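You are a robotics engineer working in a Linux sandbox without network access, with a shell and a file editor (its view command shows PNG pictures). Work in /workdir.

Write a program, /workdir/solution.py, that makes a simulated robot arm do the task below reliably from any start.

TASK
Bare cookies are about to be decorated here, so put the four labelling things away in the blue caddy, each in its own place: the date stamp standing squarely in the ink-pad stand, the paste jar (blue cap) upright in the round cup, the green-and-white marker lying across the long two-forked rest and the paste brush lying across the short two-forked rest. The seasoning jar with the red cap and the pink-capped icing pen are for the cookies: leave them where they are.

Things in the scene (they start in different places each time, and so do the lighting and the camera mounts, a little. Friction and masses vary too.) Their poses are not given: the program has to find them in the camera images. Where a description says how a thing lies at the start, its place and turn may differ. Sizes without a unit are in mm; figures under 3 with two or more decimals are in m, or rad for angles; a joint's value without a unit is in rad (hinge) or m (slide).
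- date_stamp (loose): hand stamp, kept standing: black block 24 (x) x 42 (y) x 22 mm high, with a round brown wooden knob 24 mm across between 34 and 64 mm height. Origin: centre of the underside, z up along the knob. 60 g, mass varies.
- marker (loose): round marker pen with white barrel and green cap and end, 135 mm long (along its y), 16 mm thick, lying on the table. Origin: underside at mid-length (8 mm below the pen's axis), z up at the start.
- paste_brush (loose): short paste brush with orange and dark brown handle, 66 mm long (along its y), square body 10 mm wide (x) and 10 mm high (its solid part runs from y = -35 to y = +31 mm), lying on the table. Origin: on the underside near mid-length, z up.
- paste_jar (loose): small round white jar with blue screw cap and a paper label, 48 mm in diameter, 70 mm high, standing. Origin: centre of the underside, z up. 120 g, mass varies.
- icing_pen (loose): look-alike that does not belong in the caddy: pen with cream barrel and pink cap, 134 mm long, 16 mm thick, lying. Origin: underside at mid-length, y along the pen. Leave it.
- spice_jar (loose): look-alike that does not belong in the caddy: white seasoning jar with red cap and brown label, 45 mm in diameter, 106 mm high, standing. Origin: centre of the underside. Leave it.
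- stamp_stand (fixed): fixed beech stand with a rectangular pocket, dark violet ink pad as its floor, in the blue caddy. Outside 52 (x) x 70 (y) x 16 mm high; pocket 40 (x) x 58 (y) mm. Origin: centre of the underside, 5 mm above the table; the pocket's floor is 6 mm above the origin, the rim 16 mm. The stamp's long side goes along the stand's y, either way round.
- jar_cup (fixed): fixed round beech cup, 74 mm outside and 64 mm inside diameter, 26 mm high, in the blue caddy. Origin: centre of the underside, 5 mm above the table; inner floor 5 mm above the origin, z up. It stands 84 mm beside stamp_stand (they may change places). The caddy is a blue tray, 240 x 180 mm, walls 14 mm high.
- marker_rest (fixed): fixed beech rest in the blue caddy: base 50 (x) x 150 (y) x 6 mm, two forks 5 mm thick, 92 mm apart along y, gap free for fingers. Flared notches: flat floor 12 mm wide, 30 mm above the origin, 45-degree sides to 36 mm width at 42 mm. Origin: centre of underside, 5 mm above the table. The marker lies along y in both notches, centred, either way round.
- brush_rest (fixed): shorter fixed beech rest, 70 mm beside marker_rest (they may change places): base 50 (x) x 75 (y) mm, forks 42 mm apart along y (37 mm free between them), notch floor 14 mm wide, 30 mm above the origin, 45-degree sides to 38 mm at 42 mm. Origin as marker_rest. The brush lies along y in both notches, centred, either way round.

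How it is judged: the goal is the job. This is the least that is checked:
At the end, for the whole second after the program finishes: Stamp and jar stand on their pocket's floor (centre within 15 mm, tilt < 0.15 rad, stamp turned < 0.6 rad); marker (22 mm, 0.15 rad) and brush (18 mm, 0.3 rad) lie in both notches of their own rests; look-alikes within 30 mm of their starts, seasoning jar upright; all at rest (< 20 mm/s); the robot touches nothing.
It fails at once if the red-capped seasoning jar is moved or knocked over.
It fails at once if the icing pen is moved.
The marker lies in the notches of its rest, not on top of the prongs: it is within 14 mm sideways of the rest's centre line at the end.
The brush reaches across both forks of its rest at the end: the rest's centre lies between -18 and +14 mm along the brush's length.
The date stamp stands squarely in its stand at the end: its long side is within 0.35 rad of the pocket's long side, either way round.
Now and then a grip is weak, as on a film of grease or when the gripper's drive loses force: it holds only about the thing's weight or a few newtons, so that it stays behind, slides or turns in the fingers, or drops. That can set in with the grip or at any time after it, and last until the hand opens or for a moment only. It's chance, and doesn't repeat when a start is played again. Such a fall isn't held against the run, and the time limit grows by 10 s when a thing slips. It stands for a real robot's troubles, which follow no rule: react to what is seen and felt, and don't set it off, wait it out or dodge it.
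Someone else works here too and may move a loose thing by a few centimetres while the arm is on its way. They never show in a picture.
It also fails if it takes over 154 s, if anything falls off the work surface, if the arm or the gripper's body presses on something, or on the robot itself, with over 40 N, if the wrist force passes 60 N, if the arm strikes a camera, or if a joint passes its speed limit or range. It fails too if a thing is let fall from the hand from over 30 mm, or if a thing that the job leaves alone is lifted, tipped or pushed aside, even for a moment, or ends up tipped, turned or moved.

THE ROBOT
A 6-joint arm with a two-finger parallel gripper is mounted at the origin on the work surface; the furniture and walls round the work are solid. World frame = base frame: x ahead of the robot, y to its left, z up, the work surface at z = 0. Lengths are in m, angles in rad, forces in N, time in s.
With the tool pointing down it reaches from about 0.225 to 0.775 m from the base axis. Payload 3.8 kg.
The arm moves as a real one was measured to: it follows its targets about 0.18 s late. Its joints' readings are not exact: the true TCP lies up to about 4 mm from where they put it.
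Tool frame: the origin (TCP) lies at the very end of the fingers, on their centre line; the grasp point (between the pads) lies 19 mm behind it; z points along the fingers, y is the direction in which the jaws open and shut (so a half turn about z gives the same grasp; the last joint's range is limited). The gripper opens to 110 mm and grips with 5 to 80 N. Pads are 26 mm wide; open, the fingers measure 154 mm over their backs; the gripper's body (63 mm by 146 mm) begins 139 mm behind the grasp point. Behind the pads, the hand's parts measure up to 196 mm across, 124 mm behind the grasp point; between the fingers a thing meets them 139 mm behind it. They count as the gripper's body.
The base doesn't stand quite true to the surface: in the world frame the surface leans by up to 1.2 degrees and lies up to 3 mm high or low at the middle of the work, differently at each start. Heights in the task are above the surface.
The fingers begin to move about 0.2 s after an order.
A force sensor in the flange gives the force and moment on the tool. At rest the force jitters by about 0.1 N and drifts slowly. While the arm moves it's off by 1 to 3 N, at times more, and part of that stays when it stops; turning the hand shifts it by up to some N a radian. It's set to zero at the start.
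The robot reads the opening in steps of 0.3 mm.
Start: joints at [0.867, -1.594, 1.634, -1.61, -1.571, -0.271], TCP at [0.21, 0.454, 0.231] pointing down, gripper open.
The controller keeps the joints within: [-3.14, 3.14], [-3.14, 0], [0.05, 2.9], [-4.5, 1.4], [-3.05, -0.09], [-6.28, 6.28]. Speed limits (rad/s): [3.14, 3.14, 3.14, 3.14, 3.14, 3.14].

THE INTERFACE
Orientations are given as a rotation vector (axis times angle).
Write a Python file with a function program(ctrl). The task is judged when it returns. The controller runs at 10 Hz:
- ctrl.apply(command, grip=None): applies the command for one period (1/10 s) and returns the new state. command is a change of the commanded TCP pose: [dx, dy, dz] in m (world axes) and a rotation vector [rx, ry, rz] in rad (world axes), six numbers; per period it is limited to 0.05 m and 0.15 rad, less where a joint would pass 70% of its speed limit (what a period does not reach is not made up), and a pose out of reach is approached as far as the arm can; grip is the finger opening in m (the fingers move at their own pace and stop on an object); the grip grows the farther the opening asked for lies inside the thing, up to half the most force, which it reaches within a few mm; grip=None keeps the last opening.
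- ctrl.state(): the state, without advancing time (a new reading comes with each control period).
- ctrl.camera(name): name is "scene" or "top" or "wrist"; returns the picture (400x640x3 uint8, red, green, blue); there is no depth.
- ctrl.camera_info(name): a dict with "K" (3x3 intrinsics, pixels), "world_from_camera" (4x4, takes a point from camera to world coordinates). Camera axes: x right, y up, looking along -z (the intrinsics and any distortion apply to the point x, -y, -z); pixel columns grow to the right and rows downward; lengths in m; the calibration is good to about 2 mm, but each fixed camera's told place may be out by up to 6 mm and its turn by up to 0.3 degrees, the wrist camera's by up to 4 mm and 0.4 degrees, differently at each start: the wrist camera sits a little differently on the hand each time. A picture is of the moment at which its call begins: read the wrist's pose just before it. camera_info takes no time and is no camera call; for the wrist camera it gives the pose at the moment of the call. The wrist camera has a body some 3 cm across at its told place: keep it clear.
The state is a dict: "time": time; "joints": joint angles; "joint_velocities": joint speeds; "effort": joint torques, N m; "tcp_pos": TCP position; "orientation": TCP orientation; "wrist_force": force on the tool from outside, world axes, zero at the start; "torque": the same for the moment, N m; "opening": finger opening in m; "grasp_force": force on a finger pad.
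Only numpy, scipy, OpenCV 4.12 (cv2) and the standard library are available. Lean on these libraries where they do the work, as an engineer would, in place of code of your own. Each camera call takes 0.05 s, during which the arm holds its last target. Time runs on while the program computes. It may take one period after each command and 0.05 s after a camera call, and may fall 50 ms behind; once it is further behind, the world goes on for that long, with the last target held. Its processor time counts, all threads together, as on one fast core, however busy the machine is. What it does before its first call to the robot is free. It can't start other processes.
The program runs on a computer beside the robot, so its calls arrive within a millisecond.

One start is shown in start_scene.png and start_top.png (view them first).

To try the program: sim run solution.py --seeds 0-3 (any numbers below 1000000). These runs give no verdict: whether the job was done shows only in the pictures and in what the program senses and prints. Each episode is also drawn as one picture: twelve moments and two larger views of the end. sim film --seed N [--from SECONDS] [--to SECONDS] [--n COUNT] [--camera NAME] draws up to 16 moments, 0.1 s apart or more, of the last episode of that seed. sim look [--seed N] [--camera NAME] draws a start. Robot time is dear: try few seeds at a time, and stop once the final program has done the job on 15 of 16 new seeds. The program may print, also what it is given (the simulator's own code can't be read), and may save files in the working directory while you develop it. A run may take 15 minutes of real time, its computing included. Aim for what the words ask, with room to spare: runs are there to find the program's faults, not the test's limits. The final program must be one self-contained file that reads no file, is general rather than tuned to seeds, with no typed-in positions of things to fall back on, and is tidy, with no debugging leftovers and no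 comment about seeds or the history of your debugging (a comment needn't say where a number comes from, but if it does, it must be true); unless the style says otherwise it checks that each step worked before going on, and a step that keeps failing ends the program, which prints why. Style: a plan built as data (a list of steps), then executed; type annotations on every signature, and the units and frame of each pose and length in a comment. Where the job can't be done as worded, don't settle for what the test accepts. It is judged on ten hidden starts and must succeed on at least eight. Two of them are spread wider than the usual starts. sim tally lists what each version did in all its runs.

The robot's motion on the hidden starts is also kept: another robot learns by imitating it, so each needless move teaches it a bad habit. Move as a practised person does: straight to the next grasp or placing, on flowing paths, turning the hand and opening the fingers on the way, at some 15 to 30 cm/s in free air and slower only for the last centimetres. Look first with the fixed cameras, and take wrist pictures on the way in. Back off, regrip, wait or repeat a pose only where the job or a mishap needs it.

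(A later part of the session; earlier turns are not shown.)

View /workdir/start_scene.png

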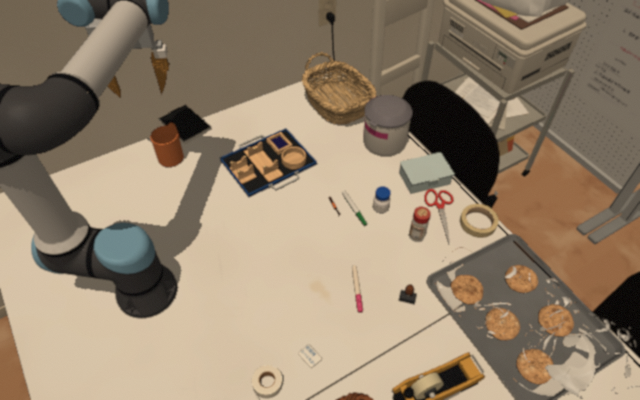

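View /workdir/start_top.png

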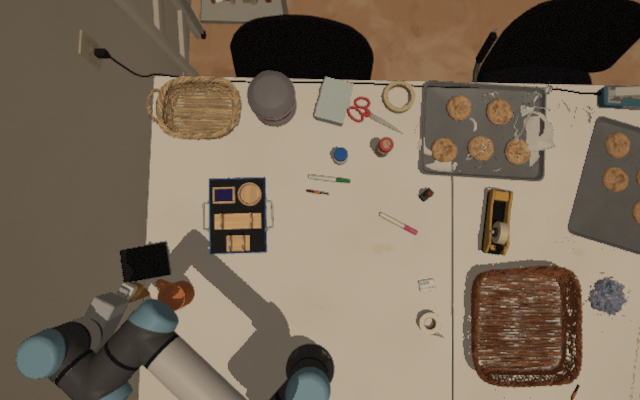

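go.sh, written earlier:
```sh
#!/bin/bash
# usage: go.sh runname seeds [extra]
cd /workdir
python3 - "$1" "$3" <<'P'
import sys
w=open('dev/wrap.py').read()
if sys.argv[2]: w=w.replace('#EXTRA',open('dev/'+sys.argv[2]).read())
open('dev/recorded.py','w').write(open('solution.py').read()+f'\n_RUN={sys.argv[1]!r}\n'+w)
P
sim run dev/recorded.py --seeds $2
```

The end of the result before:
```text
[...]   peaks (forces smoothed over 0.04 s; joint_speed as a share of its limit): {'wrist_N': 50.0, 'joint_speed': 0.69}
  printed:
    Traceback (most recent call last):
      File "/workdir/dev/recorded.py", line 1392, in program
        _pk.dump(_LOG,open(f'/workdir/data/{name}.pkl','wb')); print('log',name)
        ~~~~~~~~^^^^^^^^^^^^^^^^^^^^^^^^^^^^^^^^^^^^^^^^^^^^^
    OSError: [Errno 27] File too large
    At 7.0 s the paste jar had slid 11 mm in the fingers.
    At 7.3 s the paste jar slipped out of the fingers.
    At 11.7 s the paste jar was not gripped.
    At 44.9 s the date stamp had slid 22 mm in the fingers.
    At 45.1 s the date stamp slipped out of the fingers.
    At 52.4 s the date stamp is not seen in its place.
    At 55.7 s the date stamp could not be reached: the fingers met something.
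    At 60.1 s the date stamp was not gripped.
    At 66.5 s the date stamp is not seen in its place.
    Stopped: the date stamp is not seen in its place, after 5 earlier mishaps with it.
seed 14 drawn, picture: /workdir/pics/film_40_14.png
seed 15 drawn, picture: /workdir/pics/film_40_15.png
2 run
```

```bash
cd /workdir && wc -l solution.py && sed -n 1,480p solution.py
```

```bash
cd /workdir && sed -n 480,940p solution.py
```

```bash
cd /workdir && sed -n 940,1400p solution.py
```

```bash
cd /workdir && cat dev/go.sh dev/wrap.py dev/extra_drop.py dev/ed.py dev/show.py dev/pics.py; sim tally; sim --help
```

```text
1346 solution.py
"""Put the paste jar, date stamp, marker and paste brush away in the blue caddy.

The fixed cameras find everything roughly. The wrist camera, whose mount is calibrated on the
fingers that it sees, corrects each grasp and each placing on the way in. The job is the list of
steps PLAN, which `execute` runs; a step that goes wrong puts recovery steps at the list's head.

Units are m, rad, N and s, except in the tables of shapes, which say mm.
Frames, all with z up:
  world  the robot's base frame.
  model  origin under the middle of a thing, x along its length.
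  caddy  origin under the middle of the tray, x along its length towards the cup and the stand.
  hand   origin at the TCP, x towards the wrist camera, y the way the jaws move.
A pose is [x, y, z, yaw]. A hand pose is [x, y, z, yaw, pitch] in the world frame; the pitch is
about the jaws' axis, zero with the fingers pointing down.
"""
from __future__ import annotations

from collections import Counter
from dataclasses import dataclass, replace
from typing import Any, Callable, Iterator, Protocol

import cv2
import numpy as np
from scipy.optimize import least_squares
from scipy.spatial.transform import Rotation

Array = np.ndarray
Colour = Callable[[Array], Array]  # white-balanced RGB (..., 3) -> one number for each pixel

MM = 1e-3                              # m
PERIOD = 0.1                           # s between commands
WORK_MIDDLE = np.array([0.5, 0, 0])    # m, world: the middle of the arm's reach ahead of it
WORK_REACH = 0.55                      # m to either side of it in which things are sought
ARM_REACH = (0.2, 0.82)                # m from the base axis
CRUISE_SPEED = 0.28                    # m/s
CREEP_SPEED = 0.02                     # m/s at the end of a descent
TURN_SPEED = 1.1                       # rad/s
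ACCELERATION = 0.7                     # m/s^2
SIDE_MARGIN = 0.012                    # m kept beside obstacles
TOP_MARGIN = 0.022                     # m kept above obstacles
LOOK_AHEAD = 0.015                     # m above that margin at which a descent is already straight
TOUCH_FORCE = 7.0                      # N upwards that ends a descent
BUMP_FORCE = 20.0                      # N in any direction that ends any move
RELEASE_HEIGHT = 0.001                 # m above its slot at which a thing is let go
MAX_YAW = 4.5                          # rad either way, well within the last joint's range
GOOD_FIT = 0.68                        # share of edges that fit when a thing is as expected
FAIR_FIT = 0.4                         # the same when it is recognised but may be askew
MAX_MISHAPS = 5                        # with one thing, after which the program gives up


# ------------------------------------------------------------------------------------ geometry

def wrap(angle: Any, period: float = 2 * np.pi) -> Any:
    """The equivalent angle nearest to zero (rad)."""
    return (angle + period / 2) % period - period / 2


def transform(pose: Array, points: Array) -> Array:
    """Points (N, 3; m) given in the frame of each pose (..., 4), in its parent frame (..., N, 3)."""
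    x, y, z, yaw = (pose[..., i, None] for i in range(4))
    cos, sin = np.cos(yaw), np.sin(yaw)
    a, b, c = points.T
    return np.stack([x + cos * a - sin * b, y + sin * a + cos * b, z + c], axis=-1)


def compose(parent: Array, child: Any) -> Array:
    """A pose given in the frame `parent`, in the frame that `parent` is given in."""
    return np.append(transform(parent, np.array([child[:3]]))[0], parent[3] + child[3])


def invert(pose: Array) -> Array:
    """The pose of the parent frame in the frame `pose`."""
    return compose(np.array([0, 0, 0, -pose[3]]), np.append(-pose[:3], 0))


def matrix(position: Array, rotation: Rotation) -> Array:
    """The 4x4 form of a position (m) and a rotation."""
    result = np.eye(4)
    result[:3, :3], result[:3, 3] = rotation.as_matrix(), position
    return result


def hand_rotation(hand: Array) -> Rotation:
    """The orientation of a hand pose in the world frame."""
    return Rotation.from_euler("ZY", hand[3:])


def grid(xs: Any, ys: Any, z: float) -> Array:
    """Points (m) at every combination of xs and ys, at height z (all mm)."""
    return np.array([(x, y, z) for x in xs for y in ys], float) * MM


def ring(x: float, y: float, z: float, radius: float, count: int = 12) -> Array:
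    """Points (m) on a level circle (all mm)."""
    turn = np.linspace(0, 2 * np.pi, count, endpoint=False)
    return np.c_[x + radius * np.cos(turn), y + radius * np.sin(turn), np.full(count, z)] * MM


def columns(points: Array, radius: float) -> Array:
    """Upright cylinders [x, y, z, radius] (m) that end at `points` (m), of one radius (mm)."""
    return np.c_[points, np.full(len(points), radius * MM)]


# -------------------------------------------------------------------------------------- colour
# Pictures are divided by the colour of the work surface, which so becomes (1, 1, 1).

R, G, B = range(3)


def ramp(value: Array, zero: float, one: float) -> Array:
    """0 where the value is `zero`, 1 where it is `one`, and level beyond both."""
    return np.clip((value - zero) / (one - zero), 0, 1)


def excess(rgb: Array, high: int, low: int) -> Array:
    """How far one channel exceeds another, nearly regardless of shade."""
    return (rgb[..., high] - rgb[..., low]) / (rgb[..., high] + rgb[..., low] + 0.15)


def lightness(rgb: Array) -> Array:
    return (rgb[..., R] + rgb[..., G] + rgb[..., B]) / 3


# Colour classes, from 0 to 1, find things.

def blue(rgb: Array) -> Array:
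    return ramp(excess(rgb, B, R), 0.12, 0.26) * ramp(excess(rgb, G, R), 0.02, 0.08)


def violet(rgb: Array) -> Array:
    return ramp(excess(rgb, B, G), 0.05, 0.14) * ramp(excess(rgb, G, R), 0.08, 0.03)


def green(rgb: Array) -> Array:
    return ramp(excess(rgb, G, R), 0.03, 0.1) * ramp(excess(rgb, G, B), 0.01, 0.06)


def red(rgb: Array) -> Array:
    return ramp(excess(rgb, R, G), 0.1, 0.2) * ramp(np.abs(excess(rgb, G, B)), 0.22, 0.13)


def pink(rgb: Array) -> Array:
    return ramp(excess(rgb, R, G), 0.08, 0.18) * ramp(excess(rgb, B, G), 0.02, 0.07)


def orange(rgb: Array) -> Array:
    return ramp(excess(rgb, R, B), 0.1, 0.25) * ramp(excess(rgb, R, G), 0.06, 0.15)


def brown(rgb: Array) -> Array:
    return ramp(excess(rgb, R, G), 0.03, 0.1) * dark(rgb)


def warm(rgb: Array) -> Array:
    """Beech, tan or red."""
    return ramp(excess(rgb, R, B), 0.05, 0.13) * ramp(rgb[..., R], 0.35, 0.5)


def dark(rgb: Array) -> Array:
    return ramp(lightness(rgb), 0.78, 0.5)


def bare(rgb: Array) -> Array:
    """The work surface, lit or in shadow."""
    return ramp(lightness(rgb), 0.38, 0.62) * ramp(np.abs(excess(rgb, R, B)), 0.2, 0.1)


def other_than(colour: Colour) -> Colour:
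    return lambda rgb: 1 - colour(rgb)


# Contrasts measure things. Most are linear in the colour, so that blur does not shift an edge.

def warmth(rgb: Array) -> Array:
    return rgb[..., R] - rgb[..., B]


def coolness(rgb: Array) -> Array:
    return rgb[..., B] - rgb[..., R]


def greenness(rgb: Array) -> Array:
    return rgb[..., G] - (rgb[..., R] + rgb[..., B]) / 2


def redness(rgb: Array) -> Array:
    """A ratio, for a rounded knob whose shading would hide its outline."""
    return 1.5 * excess(rgb, R, G)


def dimness(rgb: Array) -> Array:
    return -rgb[..., B]


def blackness(rgb: Array) -> Array:
    """Logarithmic, so that the edge of a black thing outweighs the edge of its shadow."""
    return -0.3 * np.log(np.clip(rgb[..., B], 0.05, 0.8))


# -------------------------------------------------------------------------------------- shapes

@dataclass(frozen=True, eq=False)
class Patch:
    """Points that should show one colour."""
    colour: Colour
    points: Array       # (N, 3), m, model frame
    floor: float = 0.0  # the share of the score that is left when they do not; 0 if essential


@dataclass(frozen=True, eq=False)
class Edge:
    """Upright strips of an outline, across which `contrast` falls from inside to outside."""
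    contrast: Colour
    top: Array      # (N, 3), m, model frame
    depth: float    # m from the strips' tops down to their feet
    outward: Array  # (N, 3), unit vectors, model frame
    top_only: bool = False  # leave out strips that face the camera: light decides which end shows


@dataclass(frozen=True, eq=False)
class Model:
    """How something looks and how much room it takes."""
    patches: tuple[Patch, ...]  # the first is the most telling: a search starts from it
    edges: tuple[Edge, ...]
    bulk: Array                 # columns [x, y, top, radius], m, model frame
    period: float = 2 * np.pi   # rad of yaw after which it looks the same; 0 if it is round
    pale_body: Array | None = None  # (N, 3), m: a line along a body that only its shading shows


def line_edge(contrast: Colour, start: Any, end: Any, z: float, depth: float = 0,
              count: int = 8) -> Edge:
    """A straight edge from (x, y) to (x, y), with the inside on its left (all mm)."""
    along = np.subtract(end, start) / np.hypot(*np.subtract(end, start))
    top = np.c_[np.linspace(start, end, count), np.full(count, z)] * MM
    return Edge(contrast, top, depth * MM, np.tile([along[1], -along[0], 0], (count, 1)))


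def box_edges(contrast: Colour, x: float, y: float, size_x: float, size_y: float,
              z: float, depth: float, count: int = 8) -> tuple[Edge, ...]:
    """The sides of a box centred on x, y with its top at z (all mm), corners left out."""
    corners = np.array([(-1, -1), (1, -1), (1, 1), (-1, 1)]) * (size_x / 2, size_y / 2) + (x, y)
    return tuple(line_edge(contrast, 0.87 * a + 0.13 * b, 0.13 * a + 0.87 * b, z, depth, count)
                 for a, b in zip(corners, np.roll(corners, -1, axis=0)))


def round_edge(contrast: Colour, x: float, y: float, z: float, radius: float, depth: float) -> Edge:
    """The side of an upright cylinder with its top at z (all mm)."""
    return Edge(contrast, ring(x, y, z, radius, 32), depth * MM, ring(0, 0, 0, 1 / MM, 32))


# The figures of the models are in mm, in the model frame.

PEN_BULK = columns(grid(np.linspace(-60, 60, 9), [0], 16), 9)
PEN_BARREL = grid(np.linspace(-55, 15, 15), [0], 8)

JAR_MODEL = Model(
    (Patch(blue, np.r_[ring(0, 0, 70, 6, 3), ring(0, 0, 70, 16)]),
     Patch(other_than(blue), ring(0, 0, 65, 33))),
    (replace(round_edge(coolness, 0, 0, 70, 20.85, 12), top_only=True),),
    columns(grid([0], [0], 70), 24), period=0)

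STAMP_MODEL = Model(
    (Patch(brown, np.r_[grid([0], [0], 56), ring(0, 0, 54, 5, 5)]),
     Patch(dark, grid([-17, -10, 10, 17], [-8], 20)),
     Patch(dark, grid([-17, -10, 10, 17], [8], 20)),
     Patch(other_than(brown), np.r_[grid([-24, 24], [-9, 9], 22), grid([0], [-24, 24], 40)], 0.2),
     Patch(bare, np.r_[grid([-15, 0, 15], [-21, 21], 11), grid([-31, 31], [-8, 8], 11)], 0.5)),
    (*box_edges(blackness, 0, 0, 40.6, 23.2, 20, 15), round_edge(redness, 0, 0, 51, 11.42, 4)),
    np.r_[columns(grid([0], [0], 64), 12), columns(grid([-11, 11], [0], 22), 15)], period=np.pi)

MARKER_MODEL = Model(
    (Patch(green, grid(np.linspace(26.5, 63, 7), [-3, 3], 9)),
     Patch(other_than(green), np.r_[grid([30, 45, 60], [-14, 14], 8), grid([12, 77], [-3, 3], 8)])),
    (line_edge(greenness, (25, -7.35), (63, -5.65), 8, count=12),
     line_edge(greenness, (63, 5.65), (25, 7.35), 8, count=12),
     line_edge(greenness, (67.5, -3), (67.5, 3), 12, 8),
     line_edge(greenness, (22.6, 3), (22.6, -3), 15.5)),
    PEN_BULK, pale_body=PEN_BARREL)

BRUSH_MODEL = Model(
    (Patch(orange, grid(np.linspace(-9, 3, 4), [-1, 1], 6)),
     Patch(dark, grid(np.linspace(12, 28, 5), [-1, 1], 6)),
     Patch(other_than(orange), grid([-8, 2], [-11, 11], 5), 0.3),
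     Patch(dark, grid([-22, -28, -34], [0], 5), 0.7),
     Patch(bare, grid([-28, -15, -3, 10, 25], [-10], 3), 0.5),
     Patch(bare, grid([-28, -15, -3, 10, 25], [10], 3), 0.5)),
    (line_edge(blackness, (-11, -3.85), (29, -3.85), 5, count=12),
     line_edge(blackness, (29, 3.85), (-11, 3.85), 5, count=12),
     line_edge(dimness, (32.35, -1.5), (32.35, 1.5), 7, 4, count=6),
     line_edge(warmth, (7.65, -2), (7.65, 2), 9, count=6),
     line_edge(warmth, (-12.15, 2), (-12.15, -2), 9, count=6),
     line_edge(dimness, (-40.75, 1), (-40.75, -1), 2.2, count=3)),
    columns(grid(np.linspace(-28, 28, 6), [0], 10), 7))

FALLEN_JAR_MODEL = Model(
    (Patch(blue, np.r_[grid([26, 29, 32], [-12, 12], 41), grid([26, 29, 32], [-4, 4], 44)]),
     Patch(other_than(blue), grid([-15, 8], [-12, 0, 12], 46)),
     Patch(other_than(blue), grid([29], [-32, 32], 24))),
    (line_edge(coolness, (35, -10), (35, 10), 44, 40), line_edge(coolness, (23, 10), (23, -10), 44),
     line_edge(coolness, (26, -21), (32, -21), 24, count=4),
     line_edge(coolness, (32, 21), (26, 21), 24, count=4)),
    columns(grid([-14, 14], [0], 48), 26), pale_body=grid(np.linspace(-28, 10, 15), [0], 24))

FALLEN_STAMP_MODEL = Model(
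    (Patch(brown, grid([10, 17, 24], [-4, 4], 20)),
     Patch(dark, grid([-27, -21, -15], [-16, -6, 6, 16], 22)),
     Patch(other_than(brown), grid([-27, -17], [-8, 8], 22)),
     Patch(bare, grid([8, 17, 26], [-21, 21], 6), 0.5)),
    (*box_edges(blackness, -21, 0, 21, 41, 22, 18),
     line_edge(redness, (12, -11.2), (22, -11.2), 12), line_edge(redness, (22, 11.2), (12, 11.2), 12),
     line_edge(redness, (31.5, -3), (31.5, 3), 13, 2)),
    np.r_[columns(grid([-21], [-10, 10], 24), 15), columns(grid([0, 18], [0], 24), 13)])

SPICE_JAR_MODEL = Model(
    (Patch(warm, np.r_[ring(0, 0, 104, 6, 3), ring(0, 0, 104, 15)]),
     Patch(red, ring(0, 0, 104, 18)),
     Patch(other_than(red), ring(0, 0, 106, 5, 4), 0.3),
     Patch(other_than(warm), ring(0, 0, 95, 38))),
    (), columns(grid([0], [0], 106), 30), period=0)

ICING_PEN_MODEL = Model(
    (Patch(pink, grid(np.linspace(28, 62, 7), [-3, 3], 9)),
     Patch(other_than(pink), np.r_[grid([30, 45, 60], [-14, 14], 8), grid([10, 78], [-3, 3], 8)])),
    (), PEN_BULK, pale_body=PEN_BARREL)


@dataclass(frozen=True, eq=False)
class Layout:
    """One arrangement of the fixtures in the caddy."""
    model: Model
    slots: dict[str, Array]  # the pose of each thing when it is put away, caddy frame


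def make_layout(stand_y: float, long_x: float, short_x: float) -> Layout:
    """The caddy with the stand at `stand_y` and the rests at `long_x`, `short_x` (mm, caddy frame)."""
    end_x, cup_y, across = 67.5, -stand_y, np.array([-16, 0, 16])
    model = Model(
        (Patch(violet, grid(end_x + 0.7 * across, stand_y + 1.2 * across, 11)),
         Patch(warm, ring(end_x, cup_y, 20, 26)),
         Patch(warm, grid(long_x + across, [-66, -20, 20, 66], 11)),
         Patch(warm, grid(short_x + across, [-30, 0, 30], 11)),
         Patch(other_than(warm), grid(short_x + across, [-70, -55, 55, 70], 5)),
         Patch(dark, grid([20, 105], [-70, -20, 20, 70], 5))),
        (*box_edges(warmth, end_x, stand_y, 52, 70, 21, 16),
         round_edge(warmth, end_x, cup_y, 31, 37, 26),
         *box_edges(warmth, long_x, 0, 50, 150, 11, 6),
         *box_edges(warmth, short_x, 0, 50, 75, 11, 6),
         *box_edges(coolness, 1.2, 0, 239.3, 178.7, 14, 12, count=16)),
        np.r_[columns(grid(np.linspace(-100, 100, 6), np.linspace(-88, 88, 6), 21), 26),
              columns(grid([end_x], [cup_y], 31), 37),
              columns(grid(long_x + across, [-46, 46], 47), 9),
              columns(grid(short_x + across, [-21, 21], 47), 9)])
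    places = {"paste jar": (end_x, cup_y, 10), "date stamp": (end_x, stand_y, 11),
              "marker": (long_x, 0, 38.5), "paste brush": (short_x, 0, 36)}
    return Layout(model, {name: np.append(np.multiply(at, MM), np.pi / 2) for name, at in places.items()})


LAYOUTS = [make_layout(stand_y, *rests) for stand_y in (-42, 42) for rests in ((-87.5, -17.5), (-17.5, -87.5))]


@dataclass(frozen=True, eq=False)
class Stance:
    """A way in which a thing may rest, and how it is then gripped."""
    model: Model
    tcp: Array                 # m, model frame
    pitch: float = 0.0         # rad, of the hand
    base: Array | None = None  # m, model frame: the middle of the underside, if it has fallen over

    @property
    def period(self) -> float:
        """The turn (rad) after which the grasp is the same; 0 if any yaw will do."""
        return 2 * np.pi if self.pitch else min(self.model.period, np.pi)

    def grasp(self, pose: Array, near_yaw: float) -> Array:
        """The hand pose that grips the thing at a world pose, turned least from a yaw (rad)."""
        yaw = near_yaw + (wrap(pose[3] - near_yaw, self.period) if self.period else 0)
        return np.r_[transform(np.append(pose[:3], yaw), self.tcp[None])[0], yaw, self.pitch]


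@dataclass(frozen=True, eq=False)
class Thing:
    """A thing to put away."""
    name: str
    width: float                           # m between the jaws
    tolerance: tuple[float, float, float]  # m along, m across and rad that it may be off its slot
    upright: Stance                        # as it is at the start and in its slot
    fallen: Stance | None = None           # only tall things have one


JAR = Thing("paste jar", 0.048, (0.010, 0.010, np.pi), Stance(JAR_MODEL, np.array([0, 0, 0.030])),
            Stance(FALLEN_JAR_MODEL, np.array([0, 0, 0.013]), 0.45, np.array([-0.035, 0, 0.024])))
STAMP = Thing("date stamp", 0.024, (0.008, 0.008, 0.22), Stance(STAMP_MODEL, np.array([0, 0, 0.015])),
              Stance(FALLEN_STAMP_MODEL, np.array([0.008, 0, 0.008]), 0.45, np.array([-0.032, 0, 0.012])))
MARKER = Thing("marker", 0.016, (0.012, 0.007, 0.1), Stance(MARKER_MODEL, np.array([0, 0, 0.003])))
BRUSH = Thing("paste brush", 0.010, (0.009, 0.007, 0.2), Stance(BRUSH_MODEL, np.array([0, 0, 0.0025])))
THINGS = (JAR, STAMP, MARKER, BRUSH)
LOOK_ALIKES = {"seasoning jar": SPICE_JAR_MODEL, "icing pen": ICING_PEN_MODEL}


def hand_edges(opening: float) -> tuple[Edge, ...]:
    """The outline of the hand as the wrist camera sees it at an opening (m), in the hand frame."""
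    lines = [((22.4, -15, 158), (22.4, 35, 158), (1, 0, 0))]  # mm: start, end, outward
    for side in (-1, 1):
        y = side * (opening / MM / 2 + 0.35)
        lines += [((-10, y, 0), (10, y, 0), (0, -side, 0)),
                  ((-12.8, y, 4), (-12.8, y, 45), (-1, 0, 0)),
                  ((-12.9, y, 60), (-12.9, y, 105), (-1, 0, 0)),
                  ((13, y + side * 3.9, 4), (13, y + side * 16.75, 28), (1, 0, 0))]
    return tuple(Edge(dimness, np.linspace(start, end, 8) * MM, 0, np.tile(outward, (8, 1)))
                 for start, end, outward in lines)


def hand_blinds(opening: float) -> list[Array]:
    """Corners (m, hand frame) of the convex parts of the hand that block the wrist camera's view."""
    sections = ((-1, 0.5), (42, 26), (98, 46), (157, 46))  # mm: height, thickness
    fingers = [np.concatenate([grid([-14.5, 14.5], side * (opening / MM / 2 + np.array([-0.5, thickness])), z)
                               for z, thickness in sections]) for side in (-1, 1)]
    return [*fingers, grid([-30, 23], [-100, 100], 158)]


def hand_bulk(opening: float) -> Array:
    """The fingers at an opening (m) as columns [x, y, underside, radius] (m, hand frame)."""
    steps = ((0, 0), (20, 12), (55, 25))  # mm: height above the TCP, distance outside the pad
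    return np.concatenate([columns(grid([0], [0], 0), 14)] + [
        columns(grid([0], np.array([-1, 1]) * (opening / MM / 2 + out), z), 14) for z, out in steps])


# -------------------------------------------------------------------------------------- vision

@dataclass(frozen=True, eq=False)
class Shot:
    """One picture and the camera that took it."""
    rgb: Array     # white-balanced; NaN where the view is blocked
    K: Array       # intrinsics, pixels
    camera: Array  # 4x4 pose of the camera (m) in the frame that is measured in

    def pixels(self, points: Array) -> Array:
        """Where points (..., 3; m) show in the picture (..., 2; pixels)."""
        local = (points - self.camera[:3, 3]) @ self.camera[:3, :3]
        return local[..., :2] / local[..., 2:] * (-self.K[0, 0], self.K[1, 1]) + self.K[:2, 2]

    def colours(self, pixels: Array) -> Array:
        """The colours (..., 3) at pixels (..., N, 2); NaN where nothing is seen."""
        where = pixels.reshape(-1, pixels.shape[-2], 2).astype(np.float32)
        seen = cv2.remap(self.rgb, where, None, cv2.INTER_LINEAR, borderValue=(np.nan,) * 3)
        return seen.reshape(*pixels.shape[:-1], 3)

    def plan_view(self, centre: Array, reach: float, cell: float) -> tuple[Array, Array]:
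        """A level square grid of points about `centre` (all m), and the colours seen at them."""
        steps = np.arange(-reach, reach + cell / 2, cell)
        points = centre[:3] + np.stack(np.meshgrid(steps, steps, 0, indexing="ij"), -1)[:, :, 0]
        return points, self.colours(self.pixels(points))

    def view_of(self, model: Model, pose: Array) -> float:
        """The share of the model's edges at `pose` that are in view."""
        points = transform(pose, np.concatenate([edge.top for edge in model.edges]))
        return float(np.isfinite(self.colours(self.pixels(points))[:, 0]).mean())

    def without(self, solids: list[Array]) -> Shot:
        """The shot with convex solids, given by their corners (m), blanked out."""
        rgb = self.rgb.copy()
        for corners in solids:
            cv2.fillConvexPoly(rgb, cv2.convexHull(self.pixels(corners).round().astype(np.int32)),
                               (np.nan,) * 3)
        return replace(self, rgb=rgb)

    def moved(self, motion: Array) -> Shot:
        """The shot with its camera's pose multiplied from the left by `motion` (4x4, m)."""
        return replace(self, camera=motion @ self.camera)


@dataclass(frozen=True, eq=False)
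class Estimate:
    """A pose and how well it is known."""
    pose: Array        # m and rad
    covariance: Array  # 4x4, in the same units

    def loosened(self, level: float, height: float, turn: float) -> Estimate:
        """The same pose with further doubt added, as standard deviations (m, m, rad)."""
        return Estimate(self.pose, self.covariance + np.diag([level, level, height, turn]) ** 2)
```

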